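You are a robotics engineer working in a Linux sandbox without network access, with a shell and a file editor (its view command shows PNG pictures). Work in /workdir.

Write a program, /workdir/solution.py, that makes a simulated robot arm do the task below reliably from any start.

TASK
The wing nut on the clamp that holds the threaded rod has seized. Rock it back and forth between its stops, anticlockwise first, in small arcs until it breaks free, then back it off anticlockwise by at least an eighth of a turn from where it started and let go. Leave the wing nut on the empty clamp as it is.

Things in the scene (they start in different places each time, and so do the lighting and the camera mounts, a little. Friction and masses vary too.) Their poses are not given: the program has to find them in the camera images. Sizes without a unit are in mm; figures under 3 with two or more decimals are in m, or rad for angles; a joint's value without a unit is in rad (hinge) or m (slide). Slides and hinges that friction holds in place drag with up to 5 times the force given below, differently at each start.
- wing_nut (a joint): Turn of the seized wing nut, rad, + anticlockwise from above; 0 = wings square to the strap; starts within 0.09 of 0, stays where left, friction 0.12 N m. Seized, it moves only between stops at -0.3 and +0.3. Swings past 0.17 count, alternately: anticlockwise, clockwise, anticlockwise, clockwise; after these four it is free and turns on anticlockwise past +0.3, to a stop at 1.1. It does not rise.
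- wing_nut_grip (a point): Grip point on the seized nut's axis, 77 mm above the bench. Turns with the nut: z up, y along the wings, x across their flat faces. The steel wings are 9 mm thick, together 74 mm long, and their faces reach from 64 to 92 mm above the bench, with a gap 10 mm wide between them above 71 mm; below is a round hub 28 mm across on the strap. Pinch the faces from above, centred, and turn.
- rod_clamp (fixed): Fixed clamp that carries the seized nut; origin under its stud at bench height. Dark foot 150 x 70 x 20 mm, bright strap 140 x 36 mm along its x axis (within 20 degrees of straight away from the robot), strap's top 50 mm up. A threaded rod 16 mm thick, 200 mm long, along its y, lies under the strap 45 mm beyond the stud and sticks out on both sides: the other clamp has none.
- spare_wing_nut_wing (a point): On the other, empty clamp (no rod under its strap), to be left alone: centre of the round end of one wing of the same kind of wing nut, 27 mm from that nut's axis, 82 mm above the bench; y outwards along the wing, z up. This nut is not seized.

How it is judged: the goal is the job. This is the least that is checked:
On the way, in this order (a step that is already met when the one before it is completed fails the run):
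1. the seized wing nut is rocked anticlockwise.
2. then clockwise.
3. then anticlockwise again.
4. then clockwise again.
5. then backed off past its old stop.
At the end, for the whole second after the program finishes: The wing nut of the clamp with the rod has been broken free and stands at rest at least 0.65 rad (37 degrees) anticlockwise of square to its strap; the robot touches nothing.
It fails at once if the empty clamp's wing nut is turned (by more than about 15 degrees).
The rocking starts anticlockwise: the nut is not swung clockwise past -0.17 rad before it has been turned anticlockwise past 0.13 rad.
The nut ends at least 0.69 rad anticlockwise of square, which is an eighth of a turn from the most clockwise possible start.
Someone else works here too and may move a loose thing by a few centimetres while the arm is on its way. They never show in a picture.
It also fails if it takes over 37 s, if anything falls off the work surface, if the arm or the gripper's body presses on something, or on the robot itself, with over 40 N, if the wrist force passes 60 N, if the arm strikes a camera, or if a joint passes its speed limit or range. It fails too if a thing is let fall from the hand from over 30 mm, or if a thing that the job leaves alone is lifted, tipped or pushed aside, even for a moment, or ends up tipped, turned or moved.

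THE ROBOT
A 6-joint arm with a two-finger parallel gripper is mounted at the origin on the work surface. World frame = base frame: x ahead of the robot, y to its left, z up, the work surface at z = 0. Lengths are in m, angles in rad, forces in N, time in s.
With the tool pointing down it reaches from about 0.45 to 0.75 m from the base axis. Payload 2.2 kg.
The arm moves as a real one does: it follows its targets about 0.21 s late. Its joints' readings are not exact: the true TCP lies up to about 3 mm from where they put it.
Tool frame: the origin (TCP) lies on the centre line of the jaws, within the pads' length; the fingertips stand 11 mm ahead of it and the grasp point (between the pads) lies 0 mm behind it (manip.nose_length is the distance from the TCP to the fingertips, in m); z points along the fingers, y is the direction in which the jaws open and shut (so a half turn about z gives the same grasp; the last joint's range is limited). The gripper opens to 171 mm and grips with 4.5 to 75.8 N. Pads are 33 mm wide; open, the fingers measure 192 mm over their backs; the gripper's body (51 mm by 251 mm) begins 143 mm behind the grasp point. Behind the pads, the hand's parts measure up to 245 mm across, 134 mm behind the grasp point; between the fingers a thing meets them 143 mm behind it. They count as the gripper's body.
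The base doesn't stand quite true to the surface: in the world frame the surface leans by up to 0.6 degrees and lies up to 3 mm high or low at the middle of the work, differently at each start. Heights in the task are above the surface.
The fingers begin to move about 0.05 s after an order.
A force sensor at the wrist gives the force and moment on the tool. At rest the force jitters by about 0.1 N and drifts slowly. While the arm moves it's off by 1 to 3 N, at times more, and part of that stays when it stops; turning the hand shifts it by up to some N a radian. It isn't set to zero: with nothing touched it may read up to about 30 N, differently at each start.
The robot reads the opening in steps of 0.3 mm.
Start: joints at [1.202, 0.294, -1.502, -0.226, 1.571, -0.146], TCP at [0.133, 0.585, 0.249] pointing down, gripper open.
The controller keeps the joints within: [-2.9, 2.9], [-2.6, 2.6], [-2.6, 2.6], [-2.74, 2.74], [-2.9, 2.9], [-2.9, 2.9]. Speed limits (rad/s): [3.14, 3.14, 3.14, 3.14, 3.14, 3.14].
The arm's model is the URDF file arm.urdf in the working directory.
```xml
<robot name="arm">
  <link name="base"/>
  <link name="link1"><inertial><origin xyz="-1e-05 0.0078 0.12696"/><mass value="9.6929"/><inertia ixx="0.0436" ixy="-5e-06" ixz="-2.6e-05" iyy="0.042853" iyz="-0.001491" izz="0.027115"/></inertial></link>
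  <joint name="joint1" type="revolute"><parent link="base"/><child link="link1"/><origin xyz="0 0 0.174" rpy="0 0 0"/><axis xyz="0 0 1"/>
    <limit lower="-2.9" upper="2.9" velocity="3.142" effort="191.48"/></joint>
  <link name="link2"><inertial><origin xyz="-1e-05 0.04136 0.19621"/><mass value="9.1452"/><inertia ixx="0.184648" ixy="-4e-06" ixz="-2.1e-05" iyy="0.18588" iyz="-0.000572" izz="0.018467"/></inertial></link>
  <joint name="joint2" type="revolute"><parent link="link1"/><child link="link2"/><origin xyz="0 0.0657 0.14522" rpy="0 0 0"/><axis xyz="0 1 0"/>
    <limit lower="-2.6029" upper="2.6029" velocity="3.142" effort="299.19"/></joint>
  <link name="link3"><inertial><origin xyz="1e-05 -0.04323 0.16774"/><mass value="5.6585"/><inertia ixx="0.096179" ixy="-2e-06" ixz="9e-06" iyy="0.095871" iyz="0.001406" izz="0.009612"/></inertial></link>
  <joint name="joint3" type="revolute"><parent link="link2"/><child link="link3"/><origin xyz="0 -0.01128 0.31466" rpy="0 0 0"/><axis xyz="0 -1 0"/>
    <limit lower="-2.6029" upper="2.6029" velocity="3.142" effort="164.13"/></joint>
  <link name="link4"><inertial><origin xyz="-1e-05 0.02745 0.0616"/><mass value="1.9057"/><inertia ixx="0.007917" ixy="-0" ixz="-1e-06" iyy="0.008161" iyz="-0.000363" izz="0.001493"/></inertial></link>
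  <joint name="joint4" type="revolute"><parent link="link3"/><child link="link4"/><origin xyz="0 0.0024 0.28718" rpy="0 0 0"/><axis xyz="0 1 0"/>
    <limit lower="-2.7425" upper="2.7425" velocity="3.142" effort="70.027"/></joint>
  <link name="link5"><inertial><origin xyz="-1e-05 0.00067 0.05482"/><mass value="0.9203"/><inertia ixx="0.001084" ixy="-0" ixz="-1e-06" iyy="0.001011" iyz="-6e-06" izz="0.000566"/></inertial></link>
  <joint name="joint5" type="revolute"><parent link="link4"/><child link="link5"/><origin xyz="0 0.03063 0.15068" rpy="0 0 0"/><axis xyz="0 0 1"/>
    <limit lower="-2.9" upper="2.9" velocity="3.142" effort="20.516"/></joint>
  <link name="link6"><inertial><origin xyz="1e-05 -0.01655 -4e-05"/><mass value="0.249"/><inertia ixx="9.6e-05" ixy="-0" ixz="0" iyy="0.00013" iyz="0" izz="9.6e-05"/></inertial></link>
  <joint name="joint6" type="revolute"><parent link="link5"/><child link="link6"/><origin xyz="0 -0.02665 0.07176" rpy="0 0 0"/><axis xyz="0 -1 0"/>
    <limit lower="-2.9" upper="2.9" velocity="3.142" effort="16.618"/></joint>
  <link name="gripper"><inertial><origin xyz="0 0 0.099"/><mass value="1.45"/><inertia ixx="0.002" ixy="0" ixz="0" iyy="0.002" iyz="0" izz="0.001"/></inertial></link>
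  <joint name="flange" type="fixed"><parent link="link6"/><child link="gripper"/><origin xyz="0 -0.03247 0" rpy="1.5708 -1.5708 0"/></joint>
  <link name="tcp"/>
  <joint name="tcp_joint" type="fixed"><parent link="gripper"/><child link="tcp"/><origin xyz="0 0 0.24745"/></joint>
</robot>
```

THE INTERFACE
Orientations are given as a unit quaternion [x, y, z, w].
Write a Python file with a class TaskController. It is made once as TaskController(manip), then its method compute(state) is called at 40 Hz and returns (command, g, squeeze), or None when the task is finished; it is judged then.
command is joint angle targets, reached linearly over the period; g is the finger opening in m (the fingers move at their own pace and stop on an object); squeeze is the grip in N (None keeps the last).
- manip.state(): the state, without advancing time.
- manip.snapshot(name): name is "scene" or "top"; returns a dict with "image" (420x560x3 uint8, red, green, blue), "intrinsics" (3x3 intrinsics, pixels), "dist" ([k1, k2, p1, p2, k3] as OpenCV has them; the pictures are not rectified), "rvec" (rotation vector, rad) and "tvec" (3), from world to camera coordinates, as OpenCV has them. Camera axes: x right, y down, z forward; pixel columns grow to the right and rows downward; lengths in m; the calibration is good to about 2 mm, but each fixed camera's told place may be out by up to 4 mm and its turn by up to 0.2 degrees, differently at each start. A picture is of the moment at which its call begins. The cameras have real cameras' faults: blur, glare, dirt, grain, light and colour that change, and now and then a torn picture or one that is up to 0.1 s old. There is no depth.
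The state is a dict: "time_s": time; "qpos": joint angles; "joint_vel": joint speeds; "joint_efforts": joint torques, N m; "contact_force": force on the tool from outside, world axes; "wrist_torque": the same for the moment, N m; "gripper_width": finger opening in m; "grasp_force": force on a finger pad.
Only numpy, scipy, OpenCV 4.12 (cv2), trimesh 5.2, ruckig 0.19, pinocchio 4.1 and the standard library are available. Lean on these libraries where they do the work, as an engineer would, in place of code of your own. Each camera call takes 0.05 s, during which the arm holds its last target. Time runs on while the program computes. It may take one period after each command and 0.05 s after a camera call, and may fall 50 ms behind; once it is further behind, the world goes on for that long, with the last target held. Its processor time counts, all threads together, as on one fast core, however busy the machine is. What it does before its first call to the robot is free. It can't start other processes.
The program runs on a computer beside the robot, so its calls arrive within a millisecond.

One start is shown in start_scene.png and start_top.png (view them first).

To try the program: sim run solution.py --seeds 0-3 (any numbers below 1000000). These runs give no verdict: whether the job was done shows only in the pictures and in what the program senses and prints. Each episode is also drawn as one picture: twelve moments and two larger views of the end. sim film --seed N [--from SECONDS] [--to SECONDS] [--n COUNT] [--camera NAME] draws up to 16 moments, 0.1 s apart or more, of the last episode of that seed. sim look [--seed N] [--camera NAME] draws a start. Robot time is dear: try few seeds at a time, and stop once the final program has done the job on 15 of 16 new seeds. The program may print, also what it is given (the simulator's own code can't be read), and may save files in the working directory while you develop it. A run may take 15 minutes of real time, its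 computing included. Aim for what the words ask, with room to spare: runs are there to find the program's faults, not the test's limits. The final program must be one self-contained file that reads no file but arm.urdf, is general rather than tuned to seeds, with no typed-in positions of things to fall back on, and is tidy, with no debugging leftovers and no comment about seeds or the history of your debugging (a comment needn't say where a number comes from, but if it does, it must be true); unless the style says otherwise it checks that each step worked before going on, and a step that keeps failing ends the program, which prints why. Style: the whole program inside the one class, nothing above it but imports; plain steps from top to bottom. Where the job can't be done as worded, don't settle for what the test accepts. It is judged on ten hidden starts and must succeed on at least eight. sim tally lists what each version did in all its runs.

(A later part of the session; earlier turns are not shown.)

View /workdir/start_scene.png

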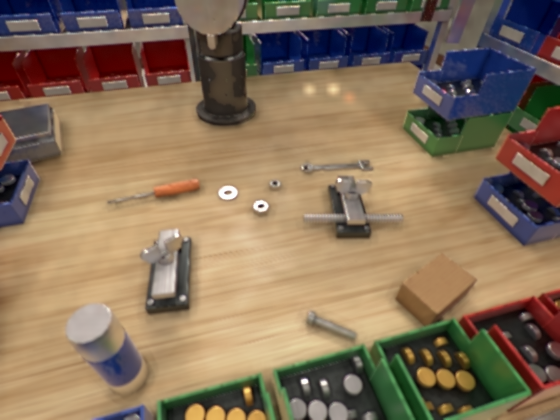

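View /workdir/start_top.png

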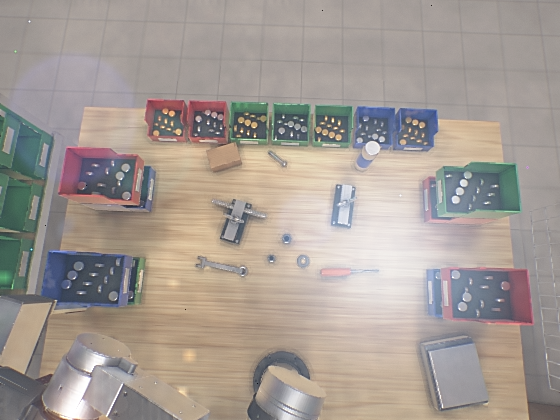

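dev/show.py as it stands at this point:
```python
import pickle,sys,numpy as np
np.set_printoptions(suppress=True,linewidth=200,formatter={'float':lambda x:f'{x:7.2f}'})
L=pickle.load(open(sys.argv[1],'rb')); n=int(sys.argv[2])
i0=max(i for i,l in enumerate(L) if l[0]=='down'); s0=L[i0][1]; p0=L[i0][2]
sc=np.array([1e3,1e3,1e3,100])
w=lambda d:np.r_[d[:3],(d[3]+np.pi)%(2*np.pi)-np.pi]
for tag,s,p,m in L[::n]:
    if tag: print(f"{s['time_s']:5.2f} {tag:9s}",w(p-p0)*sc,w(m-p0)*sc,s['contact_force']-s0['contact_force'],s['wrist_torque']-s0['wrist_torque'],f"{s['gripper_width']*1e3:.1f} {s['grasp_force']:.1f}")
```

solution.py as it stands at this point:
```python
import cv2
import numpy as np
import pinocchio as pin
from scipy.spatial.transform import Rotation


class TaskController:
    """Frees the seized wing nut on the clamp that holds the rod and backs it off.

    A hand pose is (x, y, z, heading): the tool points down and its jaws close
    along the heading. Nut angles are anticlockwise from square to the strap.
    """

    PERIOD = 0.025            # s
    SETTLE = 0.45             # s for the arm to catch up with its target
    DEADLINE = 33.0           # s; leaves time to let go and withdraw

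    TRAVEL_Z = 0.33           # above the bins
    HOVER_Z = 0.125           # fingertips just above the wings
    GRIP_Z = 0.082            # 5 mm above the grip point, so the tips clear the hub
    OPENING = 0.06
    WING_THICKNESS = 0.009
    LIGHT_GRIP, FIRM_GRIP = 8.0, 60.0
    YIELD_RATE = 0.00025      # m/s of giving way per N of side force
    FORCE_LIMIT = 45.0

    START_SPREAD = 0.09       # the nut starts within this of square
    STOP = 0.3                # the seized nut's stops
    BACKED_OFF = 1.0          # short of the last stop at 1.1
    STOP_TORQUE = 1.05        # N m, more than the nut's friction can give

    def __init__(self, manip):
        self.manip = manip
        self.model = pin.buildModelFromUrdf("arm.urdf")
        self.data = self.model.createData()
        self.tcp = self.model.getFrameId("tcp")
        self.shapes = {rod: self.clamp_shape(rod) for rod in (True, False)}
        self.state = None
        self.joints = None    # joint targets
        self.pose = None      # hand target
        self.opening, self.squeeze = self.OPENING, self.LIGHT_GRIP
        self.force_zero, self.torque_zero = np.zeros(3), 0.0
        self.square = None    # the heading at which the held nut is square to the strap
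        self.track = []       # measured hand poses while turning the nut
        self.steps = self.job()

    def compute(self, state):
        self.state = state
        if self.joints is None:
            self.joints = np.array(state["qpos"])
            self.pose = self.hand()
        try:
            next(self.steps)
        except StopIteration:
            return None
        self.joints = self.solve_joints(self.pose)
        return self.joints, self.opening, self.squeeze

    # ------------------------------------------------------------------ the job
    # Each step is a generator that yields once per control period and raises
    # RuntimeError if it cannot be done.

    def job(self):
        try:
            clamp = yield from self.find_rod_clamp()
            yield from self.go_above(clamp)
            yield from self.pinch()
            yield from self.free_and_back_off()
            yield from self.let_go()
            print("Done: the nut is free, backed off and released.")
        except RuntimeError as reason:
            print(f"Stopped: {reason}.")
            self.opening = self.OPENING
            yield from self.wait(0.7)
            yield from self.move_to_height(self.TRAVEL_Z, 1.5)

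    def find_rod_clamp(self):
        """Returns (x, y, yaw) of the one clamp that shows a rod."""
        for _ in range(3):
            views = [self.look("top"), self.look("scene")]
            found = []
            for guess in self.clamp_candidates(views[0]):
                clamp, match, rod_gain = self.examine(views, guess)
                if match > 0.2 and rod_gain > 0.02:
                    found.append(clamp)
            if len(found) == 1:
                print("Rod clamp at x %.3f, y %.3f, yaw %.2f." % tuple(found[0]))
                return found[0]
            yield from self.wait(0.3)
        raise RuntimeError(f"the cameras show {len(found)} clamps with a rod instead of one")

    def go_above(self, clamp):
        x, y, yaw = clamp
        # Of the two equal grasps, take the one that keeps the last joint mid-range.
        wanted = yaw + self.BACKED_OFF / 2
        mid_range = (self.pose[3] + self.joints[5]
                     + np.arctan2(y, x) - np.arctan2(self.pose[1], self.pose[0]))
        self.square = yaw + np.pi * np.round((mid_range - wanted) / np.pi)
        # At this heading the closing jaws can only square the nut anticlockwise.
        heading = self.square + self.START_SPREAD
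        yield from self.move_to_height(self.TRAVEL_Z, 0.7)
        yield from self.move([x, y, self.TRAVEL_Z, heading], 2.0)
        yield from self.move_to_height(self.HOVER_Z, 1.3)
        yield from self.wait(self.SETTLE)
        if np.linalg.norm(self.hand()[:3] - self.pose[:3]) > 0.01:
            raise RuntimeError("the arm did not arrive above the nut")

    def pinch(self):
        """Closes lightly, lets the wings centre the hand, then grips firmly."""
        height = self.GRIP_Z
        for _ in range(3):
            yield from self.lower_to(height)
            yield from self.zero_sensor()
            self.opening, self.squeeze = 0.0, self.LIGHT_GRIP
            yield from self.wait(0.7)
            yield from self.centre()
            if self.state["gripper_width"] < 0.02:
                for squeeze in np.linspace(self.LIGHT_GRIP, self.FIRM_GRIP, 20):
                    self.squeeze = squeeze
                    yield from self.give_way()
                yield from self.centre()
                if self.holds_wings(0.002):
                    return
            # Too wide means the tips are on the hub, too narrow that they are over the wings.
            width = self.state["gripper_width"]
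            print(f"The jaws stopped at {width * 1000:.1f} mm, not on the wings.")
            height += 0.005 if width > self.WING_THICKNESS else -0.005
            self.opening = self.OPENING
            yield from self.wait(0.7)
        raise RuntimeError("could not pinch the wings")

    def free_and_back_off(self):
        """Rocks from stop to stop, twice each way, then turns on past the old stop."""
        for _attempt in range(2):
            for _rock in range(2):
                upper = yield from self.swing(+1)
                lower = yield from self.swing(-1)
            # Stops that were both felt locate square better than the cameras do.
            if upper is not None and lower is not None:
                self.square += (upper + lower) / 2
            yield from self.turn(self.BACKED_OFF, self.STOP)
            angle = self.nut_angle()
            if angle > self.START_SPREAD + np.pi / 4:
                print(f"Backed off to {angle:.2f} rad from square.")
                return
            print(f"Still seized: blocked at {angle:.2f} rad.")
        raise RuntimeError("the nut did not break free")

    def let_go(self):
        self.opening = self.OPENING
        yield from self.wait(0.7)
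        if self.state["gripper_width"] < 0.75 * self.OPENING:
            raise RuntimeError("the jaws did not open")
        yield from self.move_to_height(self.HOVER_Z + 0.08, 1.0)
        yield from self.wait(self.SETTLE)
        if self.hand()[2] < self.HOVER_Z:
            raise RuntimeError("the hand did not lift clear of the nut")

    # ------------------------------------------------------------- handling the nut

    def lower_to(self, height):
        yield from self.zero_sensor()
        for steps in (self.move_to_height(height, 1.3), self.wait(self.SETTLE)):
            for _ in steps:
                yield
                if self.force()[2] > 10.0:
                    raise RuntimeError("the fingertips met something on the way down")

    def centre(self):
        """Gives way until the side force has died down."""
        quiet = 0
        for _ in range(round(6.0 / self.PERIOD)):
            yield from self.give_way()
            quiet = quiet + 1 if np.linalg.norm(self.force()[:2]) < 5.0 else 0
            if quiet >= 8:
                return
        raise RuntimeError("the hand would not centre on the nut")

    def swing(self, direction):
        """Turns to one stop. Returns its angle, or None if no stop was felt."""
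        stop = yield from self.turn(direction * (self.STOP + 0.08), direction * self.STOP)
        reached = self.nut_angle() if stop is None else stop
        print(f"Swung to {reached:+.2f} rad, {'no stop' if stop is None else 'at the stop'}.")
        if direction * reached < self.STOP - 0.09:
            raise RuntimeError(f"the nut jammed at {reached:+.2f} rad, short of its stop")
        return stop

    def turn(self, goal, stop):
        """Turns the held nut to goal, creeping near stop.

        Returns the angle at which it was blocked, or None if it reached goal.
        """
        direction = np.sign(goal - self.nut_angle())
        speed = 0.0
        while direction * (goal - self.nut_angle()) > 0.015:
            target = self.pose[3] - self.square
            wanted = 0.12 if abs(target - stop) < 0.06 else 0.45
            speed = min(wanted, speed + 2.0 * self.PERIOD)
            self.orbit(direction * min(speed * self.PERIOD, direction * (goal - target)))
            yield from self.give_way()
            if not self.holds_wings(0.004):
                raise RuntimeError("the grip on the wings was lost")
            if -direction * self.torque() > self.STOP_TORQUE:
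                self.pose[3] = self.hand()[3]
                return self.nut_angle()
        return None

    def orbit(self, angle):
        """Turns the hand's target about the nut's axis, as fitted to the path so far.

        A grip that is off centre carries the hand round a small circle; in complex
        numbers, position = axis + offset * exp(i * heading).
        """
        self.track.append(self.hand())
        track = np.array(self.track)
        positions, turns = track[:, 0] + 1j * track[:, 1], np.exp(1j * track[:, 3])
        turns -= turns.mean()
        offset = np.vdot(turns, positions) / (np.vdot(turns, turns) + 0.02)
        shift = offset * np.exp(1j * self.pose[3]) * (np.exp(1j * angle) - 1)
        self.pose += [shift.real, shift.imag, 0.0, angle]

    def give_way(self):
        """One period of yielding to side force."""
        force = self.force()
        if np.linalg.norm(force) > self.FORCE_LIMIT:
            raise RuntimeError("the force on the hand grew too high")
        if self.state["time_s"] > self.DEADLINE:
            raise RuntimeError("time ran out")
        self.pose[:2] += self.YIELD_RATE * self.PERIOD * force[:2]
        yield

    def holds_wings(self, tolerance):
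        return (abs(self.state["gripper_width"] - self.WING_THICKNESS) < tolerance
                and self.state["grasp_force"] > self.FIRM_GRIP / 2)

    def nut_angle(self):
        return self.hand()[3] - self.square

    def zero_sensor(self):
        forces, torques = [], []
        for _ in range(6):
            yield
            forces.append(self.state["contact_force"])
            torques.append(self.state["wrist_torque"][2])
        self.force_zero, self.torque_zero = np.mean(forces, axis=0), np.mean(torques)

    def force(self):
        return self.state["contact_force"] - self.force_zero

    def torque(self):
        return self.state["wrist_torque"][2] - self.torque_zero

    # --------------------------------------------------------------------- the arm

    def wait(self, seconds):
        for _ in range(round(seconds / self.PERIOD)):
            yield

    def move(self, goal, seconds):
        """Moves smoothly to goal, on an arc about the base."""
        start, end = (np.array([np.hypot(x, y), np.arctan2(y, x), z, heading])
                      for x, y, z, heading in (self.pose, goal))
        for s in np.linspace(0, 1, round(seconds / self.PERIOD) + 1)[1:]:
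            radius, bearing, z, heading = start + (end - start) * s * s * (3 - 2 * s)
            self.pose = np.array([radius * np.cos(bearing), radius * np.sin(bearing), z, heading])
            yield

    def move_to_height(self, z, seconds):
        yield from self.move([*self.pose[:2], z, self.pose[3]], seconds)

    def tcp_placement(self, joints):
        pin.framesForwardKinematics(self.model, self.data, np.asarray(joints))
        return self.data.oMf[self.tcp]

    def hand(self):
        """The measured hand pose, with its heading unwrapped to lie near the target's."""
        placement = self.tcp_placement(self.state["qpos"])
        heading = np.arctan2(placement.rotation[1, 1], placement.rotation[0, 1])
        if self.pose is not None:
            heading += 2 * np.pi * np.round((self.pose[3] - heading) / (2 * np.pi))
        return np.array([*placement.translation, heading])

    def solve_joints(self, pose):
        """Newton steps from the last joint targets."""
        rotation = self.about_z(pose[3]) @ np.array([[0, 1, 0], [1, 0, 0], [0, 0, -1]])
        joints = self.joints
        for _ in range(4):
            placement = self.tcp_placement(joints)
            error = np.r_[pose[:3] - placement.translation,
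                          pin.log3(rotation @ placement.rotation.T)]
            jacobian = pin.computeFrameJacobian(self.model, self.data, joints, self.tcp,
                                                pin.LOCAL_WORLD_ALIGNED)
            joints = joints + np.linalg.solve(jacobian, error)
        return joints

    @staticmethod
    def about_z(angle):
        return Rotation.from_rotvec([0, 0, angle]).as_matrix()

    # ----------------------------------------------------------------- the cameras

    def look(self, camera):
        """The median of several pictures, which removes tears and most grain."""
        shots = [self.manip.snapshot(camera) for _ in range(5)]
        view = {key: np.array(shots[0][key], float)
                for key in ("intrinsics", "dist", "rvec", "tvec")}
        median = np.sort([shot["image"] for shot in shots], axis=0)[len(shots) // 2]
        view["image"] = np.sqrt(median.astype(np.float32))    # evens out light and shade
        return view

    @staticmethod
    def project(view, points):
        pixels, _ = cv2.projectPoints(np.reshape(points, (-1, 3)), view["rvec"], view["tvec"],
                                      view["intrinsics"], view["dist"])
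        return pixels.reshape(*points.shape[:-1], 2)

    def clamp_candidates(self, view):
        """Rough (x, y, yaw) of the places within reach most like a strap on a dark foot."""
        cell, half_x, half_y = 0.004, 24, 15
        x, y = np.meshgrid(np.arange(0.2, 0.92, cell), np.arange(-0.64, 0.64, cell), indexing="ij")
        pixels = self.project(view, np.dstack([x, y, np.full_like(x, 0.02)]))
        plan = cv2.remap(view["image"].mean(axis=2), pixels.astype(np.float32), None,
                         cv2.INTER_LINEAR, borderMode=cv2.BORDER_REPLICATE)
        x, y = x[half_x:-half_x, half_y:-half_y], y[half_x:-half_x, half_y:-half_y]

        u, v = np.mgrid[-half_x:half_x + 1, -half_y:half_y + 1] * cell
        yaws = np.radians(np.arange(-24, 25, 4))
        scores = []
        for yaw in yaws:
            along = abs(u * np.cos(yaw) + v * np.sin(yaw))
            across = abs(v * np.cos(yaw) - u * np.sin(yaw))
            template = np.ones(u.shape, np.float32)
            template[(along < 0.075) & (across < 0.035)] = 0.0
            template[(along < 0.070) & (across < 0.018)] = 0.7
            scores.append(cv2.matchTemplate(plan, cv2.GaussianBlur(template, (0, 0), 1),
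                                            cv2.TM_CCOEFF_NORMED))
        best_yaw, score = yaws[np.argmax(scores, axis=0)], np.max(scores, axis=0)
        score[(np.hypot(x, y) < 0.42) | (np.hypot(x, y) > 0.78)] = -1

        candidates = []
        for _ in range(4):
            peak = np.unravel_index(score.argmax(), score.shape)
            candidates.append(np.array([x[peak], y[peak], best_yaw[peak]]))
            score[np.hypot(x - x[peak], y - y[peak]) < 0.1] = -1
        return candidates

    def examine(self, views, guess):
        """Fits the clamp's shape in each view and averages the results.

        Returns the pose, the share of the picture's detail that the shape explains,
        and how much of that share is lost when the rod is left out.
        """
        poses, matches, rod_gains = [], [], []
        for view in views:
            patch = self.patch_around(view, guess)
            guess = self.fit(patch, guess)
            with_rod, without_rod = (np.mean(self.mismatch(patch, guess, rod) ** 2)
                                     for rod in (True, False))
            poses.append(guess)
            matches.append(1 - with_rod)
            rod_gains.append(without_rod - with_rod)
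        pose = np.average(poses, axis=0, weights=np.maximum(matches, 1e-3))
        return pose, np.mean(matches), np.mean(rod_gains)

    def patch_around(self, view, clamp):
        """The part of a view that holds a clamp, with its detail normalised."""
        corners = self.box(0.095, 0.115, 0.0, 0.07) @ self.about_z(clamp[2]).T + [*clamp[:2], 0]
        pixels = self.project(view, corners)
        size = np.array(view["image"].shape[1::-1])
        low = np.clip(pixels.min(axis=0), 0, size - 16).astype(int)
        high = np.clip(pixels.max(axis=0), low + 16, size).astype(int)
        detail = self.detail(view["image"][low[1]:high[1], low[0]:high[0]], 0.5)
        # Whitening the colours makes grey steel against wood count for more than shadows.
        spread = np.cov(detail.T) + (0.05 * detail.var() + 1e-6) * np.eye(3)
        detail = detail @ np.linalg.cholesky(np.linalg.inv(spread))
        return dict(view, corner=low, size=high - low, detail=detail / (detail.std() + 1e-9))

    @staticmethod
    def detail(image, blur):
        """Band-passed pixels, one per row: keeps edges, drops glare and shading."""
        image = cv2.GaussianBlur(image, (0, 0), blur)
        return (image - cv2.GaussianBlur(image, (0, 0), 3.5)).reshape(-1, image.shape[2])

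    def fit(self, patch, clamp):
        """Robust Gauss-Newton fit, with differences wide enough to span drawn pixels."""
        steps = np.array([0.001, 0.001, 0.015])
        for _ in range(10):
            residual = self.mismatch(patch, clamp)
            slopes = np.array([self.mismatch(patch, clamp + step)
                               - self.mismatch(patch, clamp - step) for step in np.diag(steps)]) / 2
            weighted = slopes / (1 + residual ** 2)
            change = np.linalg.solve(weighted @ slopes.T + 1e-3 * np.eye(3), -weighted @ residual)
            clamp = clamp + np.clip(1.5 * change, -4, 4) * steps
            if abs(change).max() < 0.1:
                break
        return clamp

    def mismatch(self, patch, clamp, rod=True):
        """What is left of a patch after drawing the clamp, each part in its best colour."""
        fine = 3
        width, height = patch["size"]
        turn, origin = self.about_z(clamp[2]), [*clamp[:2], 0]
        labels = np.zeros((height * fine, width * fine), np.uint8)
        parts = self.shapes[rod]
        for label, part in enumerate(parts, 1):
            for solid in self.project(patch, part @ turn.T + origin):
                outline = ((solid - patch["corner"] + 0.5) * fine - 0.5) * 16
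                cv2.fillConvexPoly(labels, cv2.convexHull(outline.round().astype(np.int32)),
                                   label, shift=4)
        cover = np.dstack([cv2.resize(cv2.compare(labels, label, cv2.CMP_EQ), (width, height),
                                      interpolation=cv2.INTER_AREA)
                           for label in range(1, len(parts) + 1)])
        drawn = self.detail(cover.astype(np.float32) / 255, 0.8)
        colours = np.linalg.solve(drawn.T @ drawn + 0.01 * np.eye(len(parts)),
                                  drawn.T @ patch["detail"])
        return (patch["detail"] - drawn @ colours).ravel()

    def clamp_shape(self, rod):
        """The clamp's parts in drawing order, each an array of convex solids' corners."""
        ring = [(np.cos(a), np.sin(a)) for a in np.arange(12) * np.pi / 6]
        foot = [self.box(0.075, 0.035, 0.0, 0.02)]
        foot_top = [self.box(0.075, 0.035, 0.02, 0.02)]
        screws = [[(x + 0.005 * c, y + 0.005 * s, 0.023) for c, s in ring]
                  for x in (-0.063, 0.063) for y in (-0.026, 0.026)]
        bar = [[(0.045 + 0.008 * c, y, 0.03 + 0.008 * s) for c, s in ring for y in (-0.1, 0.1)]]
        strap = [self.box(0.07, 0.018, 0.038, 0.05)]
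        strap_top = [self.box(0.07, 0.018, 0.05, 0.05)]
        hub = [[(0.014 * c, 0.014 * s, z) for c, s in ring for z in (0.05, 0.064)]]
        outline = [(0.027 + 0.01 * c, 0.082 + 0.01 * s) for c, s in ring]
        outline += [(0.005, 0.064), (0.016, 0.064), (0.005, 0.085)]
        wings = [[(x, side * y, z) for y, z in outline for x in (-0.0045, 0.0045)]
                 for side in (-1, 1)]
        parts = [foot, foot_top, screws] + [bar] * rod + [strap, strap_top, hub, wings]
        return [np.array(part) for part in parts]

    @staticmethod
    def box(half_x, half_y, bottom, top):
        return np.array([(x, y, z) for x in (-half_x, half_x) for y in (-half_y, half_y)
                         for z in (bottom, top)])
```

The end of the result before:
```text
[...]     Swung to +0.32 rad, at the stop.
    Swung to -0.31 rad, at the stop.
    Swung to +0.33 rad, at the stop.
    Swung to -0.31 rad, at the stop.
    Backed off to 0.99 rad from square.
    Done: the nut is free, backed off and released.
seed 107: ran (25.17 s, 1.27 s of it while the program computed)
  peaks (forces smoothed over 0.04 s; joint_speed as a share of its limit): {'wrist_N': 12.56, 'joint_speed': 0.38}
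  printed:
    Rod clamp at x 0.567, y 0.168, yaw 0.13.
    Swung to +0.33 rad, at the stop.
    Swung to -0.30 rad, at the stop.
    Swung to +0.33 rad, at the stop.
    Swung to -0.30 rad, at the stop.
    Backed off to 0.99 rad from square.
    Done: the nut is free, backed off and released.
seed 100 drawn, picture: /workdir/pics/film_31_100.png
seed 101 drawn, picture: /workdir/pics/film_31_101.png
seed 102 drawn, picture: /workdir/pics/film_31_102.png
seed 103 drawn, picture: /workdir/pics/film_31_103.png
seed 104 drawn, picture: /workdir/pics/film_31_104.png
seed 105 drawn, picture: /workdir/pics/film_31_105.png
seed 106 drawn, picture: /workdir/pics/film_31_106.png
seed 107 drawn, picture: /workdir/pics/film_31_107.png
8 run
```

```bash
cd /workdir; cat solution.py dev/wrap.txt > dev/logged.py; sim run dev/logged.py --seeds 101; python3 dev/show.py $(ls -t data/log_*.pkl | head -1) 5 | cut -c1-175 | sed -n '16,135p'
```

View /workdir/pics/film_31_101.png

```text
seed 101: ran (34.14 s, 0.89 s of it while the program computed)
  peaks (forces smoothed over 0.04 s; joint_speed as a share of its limit): {'wrist_N': 9.33, 'joint_speed': 0.38}
  printed:
    Rod clamp at x 0.530, y -0.135, yaw 0.05.
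    Swung to +0.31 rad, at the stop.
    Swung to -0.30 rad, at the stop.
    Swung to +0.32 rad, at the stop.
    Swung to -0.30 rad, at the stop.
    Still seized: blocked at 0.55 rad.
    Swung to +0.39 rad, no stop.
    Swung to -0.31 rad, at the stop.
    Swung to +0.37 rad, no stop.
    Swung to -0.31 rad, at the stop.
    Still seized: blocked at 0.55 rad.
    Stopped: the nut did not break free.
    log 530135 q6 [np.float64(-0.15), np.float64(1.42)]
    shift mm [-0.3 -0.1 -0.3]
seed 101 drawn, picture: /workdir/pics/film_32_101.png
1 run
 7.77 zero_sens [   0.00    0.00    0.00    0.00] [   0.12   -0.05    0.26   -0.01] [   0.01   -0.14    0.20] [   0.00    0.01   -0.01] 59.9 0.0
 7.89 wait      [   0.00    0.00    0.00    0.00] [   0.07   -0.03    0.14   -0.01] [   0.11   -0.23    0.21] [  -0.01   -0.00    0.00] 59.9 0.0
 8.02 wait      [   0.00    0.00    0.00    0.00] [   0.04   -0.02    0.07   -0.01] [   0.02   -0.19    0.05] [  -0.01   -0.01    0.00] 54.7 0.0
 8.14 wait      [   0.00    0.00    0.00    0.00] [   0.02   -0.01    0.04   -0.01] [   0.04   -0.28    0.33] [  -0.00   -0.01   -0.01] 39.9 0.0
 8.27 wait      [   0.00    0.00    0.00    0.00] [   0.01   -0.00    0.02   -0.01] [   0.06   -0.18    0.10] [  -0.01   -0.00   -0.00] 24.1 0.0
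 8.39 wait      [   0.00    0.00    0.00    0.00] [   0.06   -0.00    0.02   -0.09] [   0.75   -0.20   -0.28] [   0.02   -0.14   -0.20] 12.7 8.7
 8.52 wait      [   0.00    0.00    0.00    0.00] [   0.05   -0.00    0.02   -0.09] [   0.50   -0.34   -0.16] [   0.01   -0.15   -0.20] 12.7 7.7
 8.64 centre    [   0.01   -0.00    0.00    0.00] [   0.05   -0.00    0.02   -0.06] [   0.57   -0.31   -0.19] [  -0.01   -0.14   -0.21] 12.7 7.7
 8.77 centre    [   0.02   -0.01    0.00    0.00] [   0.05    0.00    0.02   -0.04] [   0.56   -0.35   -0.15] [  -0.02   -0.15   -0.21] 12.7 7.7
 8.89 give_way  [   0.04   -0.01    0.00    0.00] [   0.05   -0.00    0.02   -0.11] [   0.43   -0.07   -0.07] [   0.02   -0.15   -0.44] 12.7 16.0
 9.02 give_way  [   0.05   -0.00    0.00    0.00] [   0.04   -0.01    0.01   -0.15] [   0.33   -0.13    0.15] [   0.06   -0.09   -0.55] 11.7 27.1
 9.14 give_way  [   0.05   -0.01    0.00    0.00] [   0.05   -0.05    0.02    0.04] [   0.32   -0.65   -0.38] [  -0.11   -0.32   -0.40] 8.9 43.6
 9.27 give_way  [   0.05   -0.02    0.00    0.00] [   0.06   -0.06    0.02    0.02] [   0.04   -0.58   -0.31] [  -0.07   -0.29   -0.45] 8.9 57.3
 9.39 centre    [   0.05   -0.02    0.00    0.00] [   0.06   -0.06    0.02    0.01] [  -0.07   -0.41   -0.14] [  -0.00   -0.24   -0.45] 8.9 60.0
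 9.52 swing     [   0.04   -0.03    0.00    0.38] [   0.06   -0.06    0.02    0.01] [  -0.39   -0.38   -0.11] [   0.02   -0.25   -0.43] 8.9 60.0
 9.64 swing     [   0.03   -0.04    0.00    3.50] [   0.06   -0.06    0.02    0.09] [  -0.22   -0.38   -0.09] [   0.00   -0.24   -0.58] 8.9 60.0
 9.77 swing     [   0.02   -0.04    0.00    9.00] [   0.05   -0.06    0.02    1.79] [  -0.16   -0.46    0.27] [   0.04   -0.19   -0.61] 8.9 60.0
 9.89 swing     [   0.00   -0.05    0.00   14.62] [   0.04   -0.08    0.02    5.50] [  -0.58   -0.13    0.67] [   0.08   -0.12   -0.64] 8.9 60.0
10.02 swing     [  -0.02   -0.06    0.00   16.95] [   0.02   -0.09    0.01   10.32] [  -0.74   -0.28    0.65] [   0.09   -0.02   -0.65] 8.9 60.0
10.14 swing     [  -0.05   -0.06    0.00   18.45] [   0.01   -0.09    0.01   14.14] [  -0.59    0.02    0.67] [   0.09    0.01   -0.69] 8.9 60.0
10.27 swing     [  -0.08   -0.05    0.00   19.95] [  -0.00   -0.10    0.01   16.64] [  -0.69    0.26    0.93] [   0.14    0.13   -0.74] 8.9 60.0
10.39 swing     [  -0.12   -0.04    0.00   21.45] [  -0.01   -0.11    0.01   18.53] [  -1.03    0.20    1.31] [   0.14    0.15   -0.76] 8.9 60.0
10.52 swing     [  -0.16   -0.04    0.00   22.95] [  -0.02   -0.11    0.01   20.16] [  -0.96    0.05    1.29] [   0.12    0.16   -0.77] 8.9 60.0
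10.64 swing     [  -0.19   -0.03    0.00   24.45] [  -0.04   -0.11    0.00   21.69] [  -0.87    0.43    1.42] [   0.09    0.08   -0.85] 8.9 60.0
10.77 swing     [  -0.22    0.02    0.00   20.94] [  -0.08   -0.06   -0.01   22.80] [  -0.94    1.70    2.28] [   0.07    0.15   -1.27] 8.9 60.0
10.89 swing     [  -0.23    0.08    0.00   16.56] [  -0.07   -0.06    0.00   22.32] [  -0.68    1.07    1.61] [  -0.14   -0.16   -0.62] 8.9 60.0
11.02 swing     [  -0.18    0.08    0.00   10.94] [  -0.03   -0.10    0.01   19.86] [   1.05   -1.23    0.31] [  -0.18   -0.49    0.40] 8.9 60.0
11.14 swing     [  -0.12    0.04    0.00    5.31] [  -0.02   -0.08    0.02   15.42] [   1.34   -1.39    0.18] [  -0.25   -0.59    0.45] 8.9 60.0
11.27 swing     [  -0.06    0.00    0.00   -0.31] [   0.00   -0.07    0.02   10.25] [   1.14   -1.62    0.13] [  -0.26   -0.70    0.51] 8.9 60.0
11.39 swing     [   0.00   -0.04    0.00   -5.94] [   0.02   -0.05    0.02    4.79] [   1.62   -1.53    0.33] [  -0.27   -0.82    0.55] 8.9 60.0
11.52 swing     [   0.08   -0.08    0.00  -11.56] [   0.05   -0.05    0.03   -0.78] [   1.81   -1.75   -0.59] [  -0.28   -0.94    0.60] 8.9 60.0
11.64 swing     [   0.17   -0.13    0.00  -17.19] [   0.07   -0.03    0.03   -6.39] [   2.07   -1.84   -0.95] [  -0.32   -1.09    0.65] 8.9 60.0
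11.77 swing     [   0.27   -0.19    0.00  -22.81] [   0.09   -0.02    0.03  -12.01] [   2.64   -2.02   -1.43] [  -0.35   -1.23    0.69] 8.9 60.0
11.89 swing     [   0.38   -0.25    0.00  -28.44] [   0.11   -0.01    0.03  -17.63] [   3.03   -2.40   -2.04] [  -0.40   -1.39    0.75] 8.9 60.0
12.02 swing     [   0.48   -0.31    0.00  -34.06] [   0.15   -0.02    0.03  -23.25] [   2.07   -1.75   -1.41] [  -0.27   -1.12    0.77] 8.9 60.0
12.14 swing     [   0.52   -0.35    0.00  -35.56] [   0.20   -0.01    0.02  -28.68] [   0.56   -1.11   -0.05] [  -0.10   -0.75    0.76] 8.9 60.0
12.27 swing     [   0.53   -0.38    0.00  -37.06] [   0.24   -0.02    0.02  -32.50] [  -0.35   -1.20    0.71] [   0.01   -0.49    0.81] 8.9 60.0
12.39 swing     [   0.50   -0.39    0.00  -38.56] [   0.29   -0.03   -0.00  -35.06] [  -2.19   -0.04    3.04] [   0.25    0.12    0.84] 8.9 60.0
12.52 swing     [   0.40   -0.38    0.00  -40.06] [   0.32   -0.04   -0.01  -36.99] [  -3.95    0.29    4.69] [   0.45    0.55    0.83] 8.9 60.0
12.64 swing     [   0.26   -0.36    0.00  -41.56] [   0.33   -0.04   -0.02  -38.64] [  -4.47    0.44    5.27] [   0.48    0.67    0.84] 8.9 60.0
12.77 swing     [   0.12   -0.34    0.00  -38.59] [   0.32   -0.02   -0.02  -39.63] [  -4.61    0.27    5.36] [   0.39    0.74    1.71] 8.9 60.0
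12.89 swing     [  -0.05   -0.32    0.00  -34.84] [   0.32   -0.02   -0.02  -39.33] [  -4.62    0.55    5.40] [   0.43    0.68    1.25] 8.9 60.0
13.02 swing     [  -0.23   -0.28    0.00  -29.22] [   0.32   -0.06   -0.02  -37.89] [  -4.65    1.75    6.16] [   0.74    0.80   -0.36] 8.9 60.0
13.14 swing     [  -0.42   -0.22    0.00  -23.59] [   0.30   -0.06   -0.02  -33.67] [  -4.66    1.40    6.55] [   0.74    0.79   -0.36] 8.9 60.0
13.27 swing     [  -0.58   -0.18    0.00  -17.97] [   0.25   -0.06   -0.02  -28.60] [  -3.57    1.33    6.36] [   0.62    0.48   -0.39] 8.9 60.0
13.39 swing     [  -0.69   -0.15    0.00  -12.34] [   0.19   -0.05   -0.01  -23.17] [  -1.63    0.10    5.13] [   0.43    0.01   -0.42] 8.9 60.0
13.52 swing     [  -0.76   -0.15    0.00   -6.72] [   0.15   -0.05   -0.00  -17.62] [  -0.71   -0.19    3.45] [   0.28   -0.33   -0.45] 8.9 60.0
13.64 swing     [  -0.78   -0.15    0.00   -1.09] [   0.10   -0.06   -0.00  -12.02] [   0.58   -0.10    2.55] [   0.21   -0.52   -0.49] 8.9 60.0
13.77 swing     [  -0.80   -0.16    0.00    4.53] [   0.07   -0.07    0.00   -6.40] [   0.91   -0.10    2.11] [   0.18   -0.58   -0.55] 8.9 60.0
13.89 swing     [  -0.81   -0.17    0.00   10.16] [   0.04   -0.08   -0.00   -0.78] [   0.79    0.13    2.32] [   0.17   -0.57   -0.59] 8.9 60.0
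14.02 swing     [  -0.81   -0.17    0.00   15.78] [   0.01   -0.09   -0.00    4.85] [   0.87   -0.14    1.79] [   0.17   -0.53   -0.63] 8.9 60.0
14.14 swing     [  -0.80   -0.17    0.00   17.28] [  -0.01   -0.11    0.01   10.28] [   0.94   -0.29    1.97] [   0.16   -0.49   -0.65] 8.9 60.0
14.27 swing     [  -0.78   -0.16    0.00   18.78] [  -0.03   -0.11    0.00   14.13] [   1.47    0.18    1.99] [   0.08   -0.63   -0.70] 8.9 60.0
14.39 swing     [  -0.68   -0.18    0.00   20.28] [  -0.09   -0.10    0.03   16.74] [   5.19   -1.31   -2.11] [  -0.29   -1.62   -0.73] 8.9 60.0
14.52 swing     [  -0.49   -0.23    0.00   21.78] [  -0.12   -0.11    0.04   18.63] [   6.53   -1.44   -3.78] [  -0.45   -2.07   -0.76] 8.9 60.0
14.64 swing     [  -0.30   -0.27    0.00   23.28] [  -0.13   -0.11    0.04   20.24] [   6.48   -1.57   -3.39] [  -0.45   -2.05   -0.78] 8.9 60.0
14.77 swing     [  -0.12   -0.32    0.00   24.78] [  -0.14   -0.11    0.04   21.74] [   6.02   -1.05   -3.21] [  -0.42   -1.95   -0.87] 8.9 60.0
14.89 swing     [   0.04   -0.31    0.00   21.75] [  -0.18   -0.04    0.02   23.00] [   4.96    0.90   -2.04] [  -0.36   -1.62   -1.26] 8.9 60.0
15.02 swing     [   0.19   -0.25    0.00   18.00] [  -0.17   -0.05    0.03   22.76] [   3.83    1.35   -2.63] [  -0.32   -1.45   -0.90] 8.9 60.0
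15.14 swing     [   0.34   -0.22    0.00   12.38] [  -0.07   -0.12    0.02   20.89] [   2.70   -0.38   -0.93] [   0.04   -0.92    0.41] 8.9 60.0
15.27 swing     [   0.41   -0.20    0.00    6.75] [  -0.01   -0.12    0.01   16.61] [   0.44    0.47    1.54] [   0.29   -0.37    0.43] 8.9 60.0
15.39 swing     [   0.45   -0.16    0.00    1.13] [   0.02   -0.10    0.01   11.53] [  -0.19    0.67    1.96] [   0.36   -0.18    0.48] 8.9 60.0
15.52 swing     [   0.47   -0.13    0.00   -4.50] [   0.05   -0.08    0.00    6.09] [  -0.14    0.50    2.16] [   0.37   -0.10    0.53] 8.9 60.0
15.64 swing     [   0.48   -0.10    0.00  -10.12] [   0.08   -0.07   -0.00    0.53] [  -0.94    0.43    2.20] [   0.38   -0.11    0.58] 8.9 60.0
15.77 swing     [   0.49   -0.07    0.00  -15.75] [   0.11   -0.06    0.01   -5.07] [  -1.17    0.56    2.10] [   0.36   -0.16    0.64] 8.9 60.0
15.89 swing     [   0.50   -0.07    0.00  -21.37] [   0.13   -0.05    0.01  -10.69] [  -0.88   -0.28    1.80] [   0.33   -0.24    0.68] 8.9 60.0
16.02 swing     [   0.51   -0.07    0.00  -27.00] [   0.16   -0.04    0.01  -16.32] [  -0.61   -0.15    1.04] [   0.31   -0.34    0.73] 8.9 60.0
16.14 swing     [   0.53   -0.07    0.00  -32.62] [   0.19   -0.03    0.01  -21.95] [  -0.50   -0.11    1.56] [   0.29   -0.43    0.77] 8.9 60.0
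16.27 swing     [   0.54   -0.07    0.00  -34.95] [   0.21   -0.02    0.01  -27.52] [  -0.16   -0.15    1.15] [   0.26   -0.51    0.76] 8.9 60.0
16.39 swing     [   0.54   -0.06    0.00  -36.45] [   0.25   -0.02    0.01  -31.65] [  -0.22   -0.13    1.00] [   0.26   -0.55    0.80] 8.9 60.0
16.52 swing     [   0.52   -0.06    0.00  -37.95] [   0.29   -0.03    0.00  -34.40] [  -1.24    0.14    2.66] [   0.39   -0.21    0.81] 8.9 60.0
16.64 swing     [   0.45   -0.04    0.00  -39.45] [   0.31   -0.02   -0.01  -36.39] [  -2.51    0.31    3.64] [   0.48    0.11    0.82] 8.9 60.0
16.77 swing     [   0.38   -0.02    0.00  -40.95] [   0.32   -0.02   -0.01  -38.08] [  -2.93    0.37    4.31] [   0.51    0.17    0.83] 8.9 60.0
16.89 turn      [   0.29   -0.01    0.00  -38.88] [   0.32   -0.01   -0.01  -39.40] [  -2.78    0.20    3.95] [   0.48    0.20    1.34] 8.9 60.0
17.02 turn      [   0.18    0.00    0.00  -35.76] [   0.31    0.00   -0.01  -39.52] [  -2.79    0.12    3.84] [   0.42    0.16    1.51] 8.9 60.0
17.14 turn      [   0.05    0.03    0.00  -30.26] [   0.32   -0.03   -0.02  -38.50] [  -3.52    1.33    4.92] [   0.74    0.38   -0.36] 8.9 60.0
17.27 turn      [  -0.10    0.08    0.00  -24.63] [   0.31   -0.04   -0.02  -34.43] [  -3.68    1.67    5.39] [   0.80    0.53   -0.33] 8.9 60.0
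17.39 turn      [  -0.25    0.13    0.00  -19.01] [   0.28   -0.03   -0.02  -29.48] [  -3.43    1.50    5.77] [   0.79    0.57   -0.36] 8.9 60.0
17.52 turn      [  -0.41    0.18    0.00  -13.38] [   0.24   -0.03   -0.03  -24.09] [  -3.46    1.58    6.84] [   0.78    0.61   -0.39] 8.9 60.0
17.64 turn      [  -0.55    0.22    0.00   -7.76] [   0.19   -0.03   -0.03  -18.55] [  -2.73    1.19    5.82] [   0.66    0.38   -0.43] 8.9 60.0
17.77 turn      [  -0.64    0.24    0.00   -2.13] [   0.14   -0.03   -0.02  -12.96] [  -1.04    0.27    4.70] [   0.49   -0.02   -0.46] 8.9 60.0
17.89 turn      [  -0.69    0.25    0.00    3.49] [   0.10   -0.03   -0.01   -7.34] [  -0.20    0.22    2.96] [   0.36   -0.31   -0.51] 8.9 60.0
18.02 turn      [  -0.72    0.24    0.00    9.12] [   0.06   -0.04   -0.00   -1.72] [   0.72   -0.27    2.91] [   0.27   -0.43   -0.55] 8.9 60.0
18.14 turn      [  -0.73    0.23    0.00   14.74] [   0.03   -0.05   -0.01    3.91] [   0.86    0.21    2.11] [   0.23   -0.48   -0.61] 8.9 60.0
18.27 turn      [  -0.72    0.24    0.00   17.07] [  -0.00   -0.06   -0.01    9.47] [   0.70    0.07    2.50] [   0.19   -0.46   -0.66] 8.9 60.0
18.39 turn      [  -0.71    0.24    0.00   18.57] [  -0.02   -0.07   -0.00   13.61] [   0.91   -0.19    2.58] [   0.18   -0.46   -0.70] 8.9 60.0
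18.52 turn      [  -0.62    0.21    0.00   20.07] [  -0.08   -0.06    0.02   16.43] [   4.87   -1.80   -1.81] [  -0.26   -1.54   -0.73] 8.9 60.0
18.64 turn      [  -0.43    0.14    0.00   21.57] [  -0.12   -0.07    0.04   18.40] [   6.64   -2.38   -4.06] [  -0.46   -2.08   -0.74] 8.9 60.0
18.77 turn      [  -0.24    0.07    0.00   23.07] [  -0.12   -0.07    0.04   20.04] [   6.71   -2.17   -3.87] [  -0.47   -2.05   -0.75] 8.9 60.0
18.89 turn      [  -0.04    0.00    0.00   24.57] [  -0.13   -0.07    0.04   21.58] [   6.46   -2.12   -3.93] [  -0.46   -2.02   -0.77] 8.9 60.0
19.02 turn      [   0.15   -0.06    0.00   26.07] [  -0.13   -0.08    0.04   23.10] [   6.32   -1.99   -3.82] [  -0.42   -1.90   -0.78] 8.9 60.0
19.14 turn      [   0.31   -0.11    0.00   27.57] [  -0.12   -0.08    0.04   24.60] [   4.99   -1.68   -4.04] [  -0.30   -1.60   -0.81] 8.9 60.0
19.27 turn      [   0.41   -0.15    0.00   30.32] [  -0.09   -0.10    0.02   26.18] [   2.92   -0.79   -1.45] [  -0.08   -1.00   -0.84] 8.9 60.0
19.39 turn      [   0.42   -0.16    0.00   35.67] [  -0.05   -0.13    0.00   28.39] [  -0.14    0.62    2.28] [   0.28   -0.04   -0.85] 8.9 60.0
19.52 turn      [   0.32   -0.14    0.00   41.29] [  -0.03   -0.14   -0.01   32.18] [  -2.73    1.24    4.68] [   0.55    0.66   -0.89] 8.9 60.0
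19.64 turn      [   0.20   -0.10    0.00   46.92] [  -0.05   -0.16   -0.02   37.04] [  -3.21    2.22    4.64] [   0.55    0.73   -0.96] 8.9 60.0
19.77 turn      [   0.08   -0.06    0.00   52.54] [  -0.07   -0.18   -0.02   42.39] [  -3.18    1.78    5.31] [   0.53    0.83   -1.02] 8.9 60.0
19.89 swing     [  -0.04   -0.01    0.00   46.43] [  -0.09   -0.20   -0.02   47.92] [  -3.20    1.89    5.16] [   0.53    0.91   -1.09] 8.9 60.0
20.02 swing     [  -0.12    0.06    0.00   43.31] [  -0.09   -0.20   -0.02   49.18] [  -3.04    1.61    5.02] [   0.46    0.86   -0.55] 8.9 60.0
20.14 swing     [  -0.18    0.13    0.00   37.81] [  -0.08   -0.19   -0.02   46.53] [  -2.57    1.63    5.18] [   0.34    0.74    0.08] 8.9 60.0
20.27 swing     [  -0.23    0.19    0.00   32.18] [  -0.08   -0.16   -0.02   42.17] [  -2.13    0.84    4.56] [   0.23    0.42    0.13] 8.9 60.0
20.39 swing     [  -0.27    0.23    0.00   29.62] [  -0.06   -0.14   -0.01   37.05] [  -1.61    0.87    4.53] [   0.19    0.27    0.19] 8.9 60.0
20.52 swing     [  -0.30    0.26    0.00   29.62] [  -0.05   -0.13   -0.01   32.94] [  -0.87    0.56    4.08] [   0.21    0.20    0.24] 8.9 60.0
20.64 swing     [  -0.31    0.27    0.00   29.50] [  -0.08   -0.11    0.00   30.92] [   0.90   -0.54    2.18] [  -0.10   -0.42    0.26] 8.9 60.0
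20.77 swing     [  -0.23    0.24    0.00   27.00] [  -0.10   -0.10    0.02   30.01] [   3.00   -1.69   -0.25] [  -0.38   -1.00    0.27] 8.9 60.0
20.89 swing     [  -0.09    0.20    0.00   21.75] [  -0.10   -0.09    0.02   28.43] [   3.89   -2.26   -1.59] [  -0.56   -1.29    0.29] 8.9 60.0
21.02 swing     [   0.06    0.14    0.00   16.12] [  -0.09   -0.08    0.03   24.98] [   4.16   -2.80   -1.90] [  -0.60   -1.35    0.33] 8.9 60.0
21.14 swing     [   0.22    0.08    0.00   10.50] [  -0.07   -0.06    0.03   20.26] [   4.16   -2.67   -2.39] [  -0.62   -1.44    0.38] 8.9 60.0
21.27 swing     [   0.38    0.01    0.00    4.87] [  -0.06   -0.05    0.03   14.96] [   4.50   -2.66   -2.55] [  -0.64   -1.54    0.44] 8.9 60.0
21.39 swing     [   0.56   -0.07    0.00   -0.75] [  -0.03   -0.03    0.03    9.45] [   4.49   -2.80   -3.04] [  -0.62   -1.56    0.49] 8.9 60.0
21.52 swing     [   0.72   -0.14    0.00   -6.38] [   0.01   -0.02    0.03    3.86] [   3.43   -2.48   -3.12] [  -0.53   -1.39    0.55] 8.9 60.0
21.64 swing     [   0.84   -0.20    0.00  -12.00] [   0.05   -0.02    0.02   -1.75] [   2.65   -2.38   -1.72] [  -0.38   -1.04    0.59] 8.9 60.0
21.77 swing     [   0.92   -0.24    0.00  -17.63] [   0.10   -0.02    0.02   -7.37] [   1.05   -1.45   -0.07] [  -0.18   -0.65    0.64] 8.9 60.0
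21.89 swing     [   0.95   -0.27    0.00  -23.25] [   0.15   -0.02    0.01  -12.99] [  -0.32   -0.94    1.62] [  -0.06   -0.38    0.67] 8.9 60.0
22.02 swing     [   0.98   -0.30    0.00  -28.88] [   0.19   -0.01    0.01  -18.61] [  -0.59   -1.15    2.04] [   0.00   -0.26    0.73] 8.9 60.0
22.14 swing     [   0.97   -0.32    0.00  -33.68] [   0.22   -0.01    0.01  -24.23] [  -1.15   -1.03    1.78] [   0.03   -0.24    0.76] 8.9 60.0
22.27 swing     [   0.95   -0.35    0.00  -35.18] [   0.25   -0.01    0.00  -29.41] [  -1.17   -0.92    1.45] [   0.02   -0.28    0.78] 8.9 60.0
22.39 swing     [   0.91   -0.37    0.00  -36.68] [   0.29   -0.01   -0.00  -32.80] [  -2.43   -0.71    3.09] [   0.19    0.13    0.81] 8.9 60.0
22.52 swing     [   0.76   -0.36    0.00  -38.18] [   0.35   -0.03   -0.03  -35.03] [  -6.41    0.96    7.09] [   0.61    1.19    0.81] 8.9 60.0
22.64 swing     [   0.58   -0.33    0.00  -39.68] [   0.36   -0.03   -0.03  -36.79] [  -6.08    0.75    7.22] [   0.61    1.17    0.83] 8.9 60.0
```

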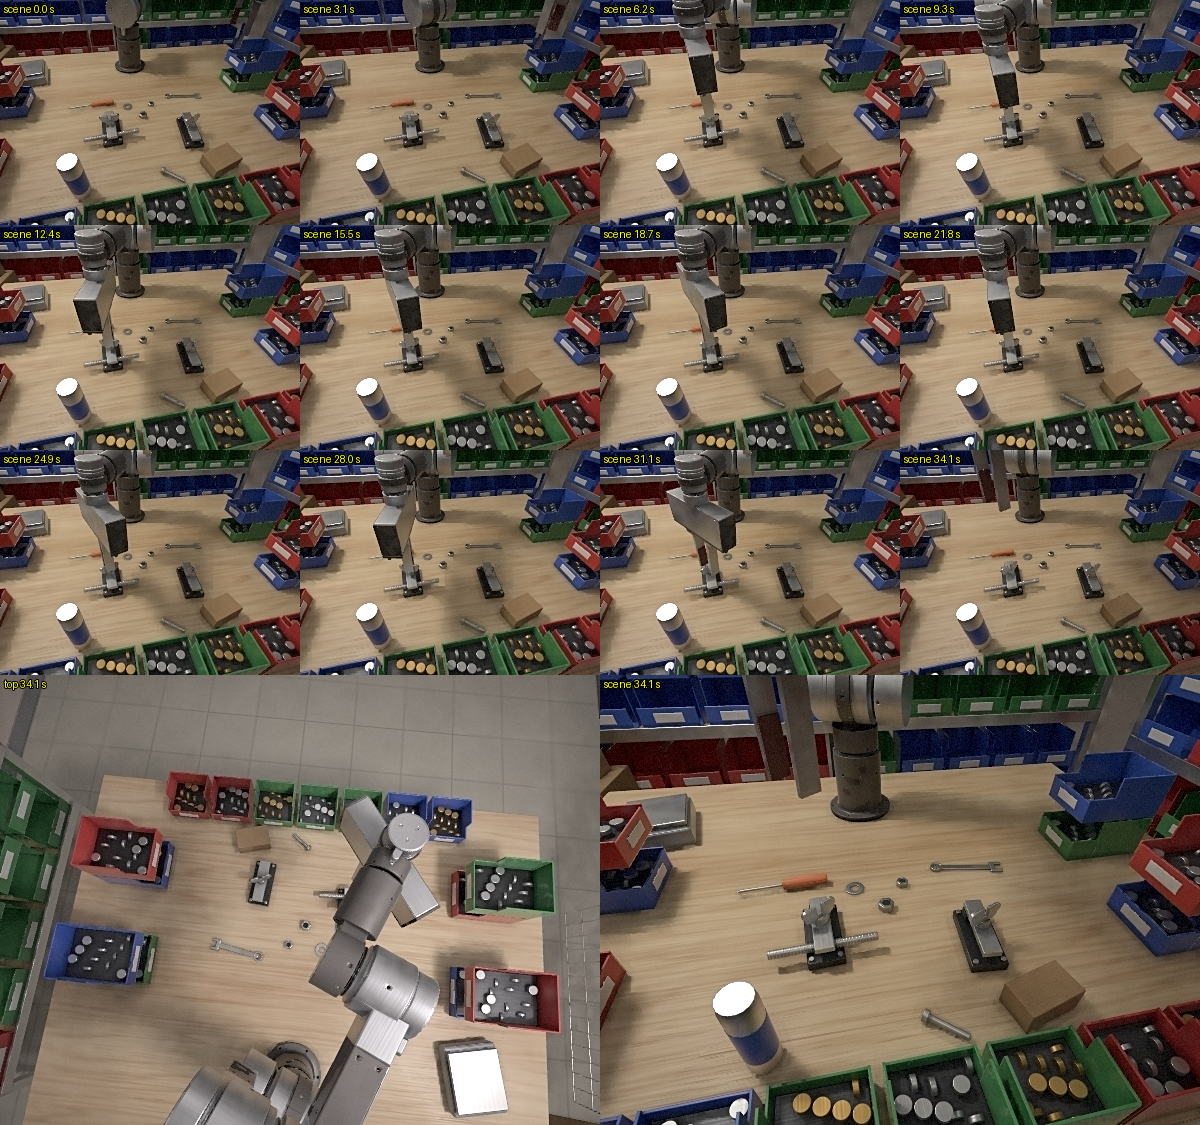

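```bash
cd /workdir; python3 - <<'E'
s=open('solution.py').read()
def rep(a,b):
    global s
    assert s.count(a)==1,a
    s=s.replace(a,b)
rep("    STOP_TORQUE = 1.05        # N m, more than the nut's friction can give","    STOP_TORQUE = 0.4         # N m of sudden extra torque that marks a stop")
rep("self.force_zero, self.torque_zero = np.zeros(3), 0.0","self.force_zero = np.zeros(3)")
rep("""        forces, torques = [], []
""","""        forces = []
""")
rep("""            torques.append(self.state["wrist_torque"][2])
        self.force_zero, self.torque_zero = np.mean(forces, axis=0), np.mean(torques)
""","""        self.force_zero = np.mean(forces, axis=0)
""")
rep("""    def torque(self):
        return self.state["wrist_torque"][2] - self.torque_zero

""","")
rep("""        direction = np.sign(goal - self.nut_angle())
        speed = 0.0
""","""        start = self.nut_angle()
        direction = np.sign(goal - start)
        speed, history = 0.0, []
""")
rep("""            if -direction * self.torque() > self.STOP_TORQUE:
""","""            # The torque reading drifts as the hand turns, so it is compared with the
            # running torque a little earlier in this turn, once the nut was moving.
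            travel = direction * (self.nut_angle() - start)
            torque = -direction * self.state["wrist_torque"][2]
            history.append((travel, torque))
            running = [earlier for at, earlier in history if 0.04 < at < travel - 0.04][-5:]
            if running and torque > np.median(running) + self.STOP_TORQUE:
""")
rep("""            print(f"Still seized: blocked at {angle:.2f} rad.")
""","""            print(f"Still seized: blocked at {angle:.2f} rad.")
            yield from self.turn(0.0, -self.STOP)
""")
open('solution.py','w').write(s)

import pickle,glob,numpy as np
for f in sorted(glob.glob('data/log_*.pkl')):
    L=[l for l in pickle.load(open(f,'rb')) if l[0]=='turn']
    t=np.array([l[1]['time_s'] for l in L]); n=np.argmax(np.r_[np.diff(t),9]>.2)+1; L=L[:n]
    a=np.array([l[3][3] for l in L]); a-=a[0]; m=-np.array([l[1]['wrist_torque'][2] for l in L]); r=[]
    for i in range(len(a)):
        k=m[:i][(a[:i]>.04)&(a[:i]<a[i]-.04)][-5:]
        if len(k): r.append(m[i]-np.median(k))
    print(f,'largest rise in free turning %.2f'%max(r))
E
sim run solution.py --seeds 101,200,201,202
```

```text
data/log_399450.pkl largest rise in free turning 0.06
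data/log_400450.pkl largest rise in free turning 0.02
data/log_504183.pkl largest rise in free turning 0.01
data/log_511181.pkl largest rise in free turning 0.02
data/log_527158.pkl largest rise in free turning 0.01
data/log_527179.pkl largest rise in free turning 0.03
data/log_528175.pkl largest rise in free turning 0.06
data/log_530135.pkl largest rise in free turning 0.08
data/log_555162.pkl largest rise in free turning 0.05
data/log_596175.pkl largest rise in free turning 0.02
data/log_597174.pkl largest rise in free turning 0.02
seed 101: ran (24.52 s, 0.89 s of it while the program computed)
  peaks (forces smoothed over 0.04 s; joint_speed as a share of its limit): {'wrist_N': 8.13, 'joint_speed': 0.38}
  printed:
    Rod clamp at x 0.530, y -0.135, yaw 0.05.
    Swung to +0.31 rad, at the stop.
    Swung to -0.30 rad, at the stop.
    Swung to +0.32 rad, at the stop.
    Swung to -0.30 rad, at the stop.
    Backed off to 0.99 rad from square.
    Done: the nut is free, backed off and released.
seed 200: ran (25.17 s, 1.0 s of it while the program computed)
  peaks (forces smoothed over 0.04 s; joint_speed as a share of its limit): {'wrist_N': 17.23, 'joint_speed': 0.47}
  printed:
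    Rod clamp at x 0.562, y 0.188, yaw -0.19.
    Swung to +0.31 rad, at the stop.
    Swung to -0.31 rad, at the stop.
    Swung to +0.31 rad, at the stop.
    Swung to -0.31 rad, at the stop.
    Backed off to 0.99 rad from square.
    Done: the nut is free, backed off and released.
seed 201: ran (24.57 s, 0.87 s of it while the program computed)
  peaks (forces smoothed over 0.04 s; joint_speed as a share of its limit): {'wrist_N': 7.97, 'joint_speed': 0.4}
  printed:
    Rod clamp at x 0.599, y 0.179, yaw 0.05.
    Swung to +0.31 rad, at the stop.
    Swung to -0.31 rad, at the stop.
    Swung to +0.31 rad, at the stop.
    Swung to -0.31 rad, at the stop.
    Backed off to 0.99 rad from square.
    Done: the nut is free, backed off and released.
seed 202: ran (25.08 s, 1.01 s of it while the program computed)
  peaks (forces smoothed over 0.04 s; joint_speed as a share of its limit): {'wrist_N': 14.92, 'joint_speed': 0.39}
  printed:
    Rod clamp at x 0.535, y 0.168, yaw 0.11.
    Swung to +0.31 rad, at the stop.
    Swung to -0.31 rad, at the stop.
    Swung to +0.31 rad, at the stop.
    Swung to -0.31 rad, at the stop.
    Backed off to 0.99 rad from square.
    Done: the nut is free, backed off and released.
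seed 101 drawn, picture: /workdir/pics/film_36_101.png
seed 200 drawn, picture: /workdir/pics/film_36_200.png
seed 201 drawn, picture: /workdir/pics/film_36_201.png
seed 202 drawn, picture: /workdir/pics/film_36_202.png
4 run
```

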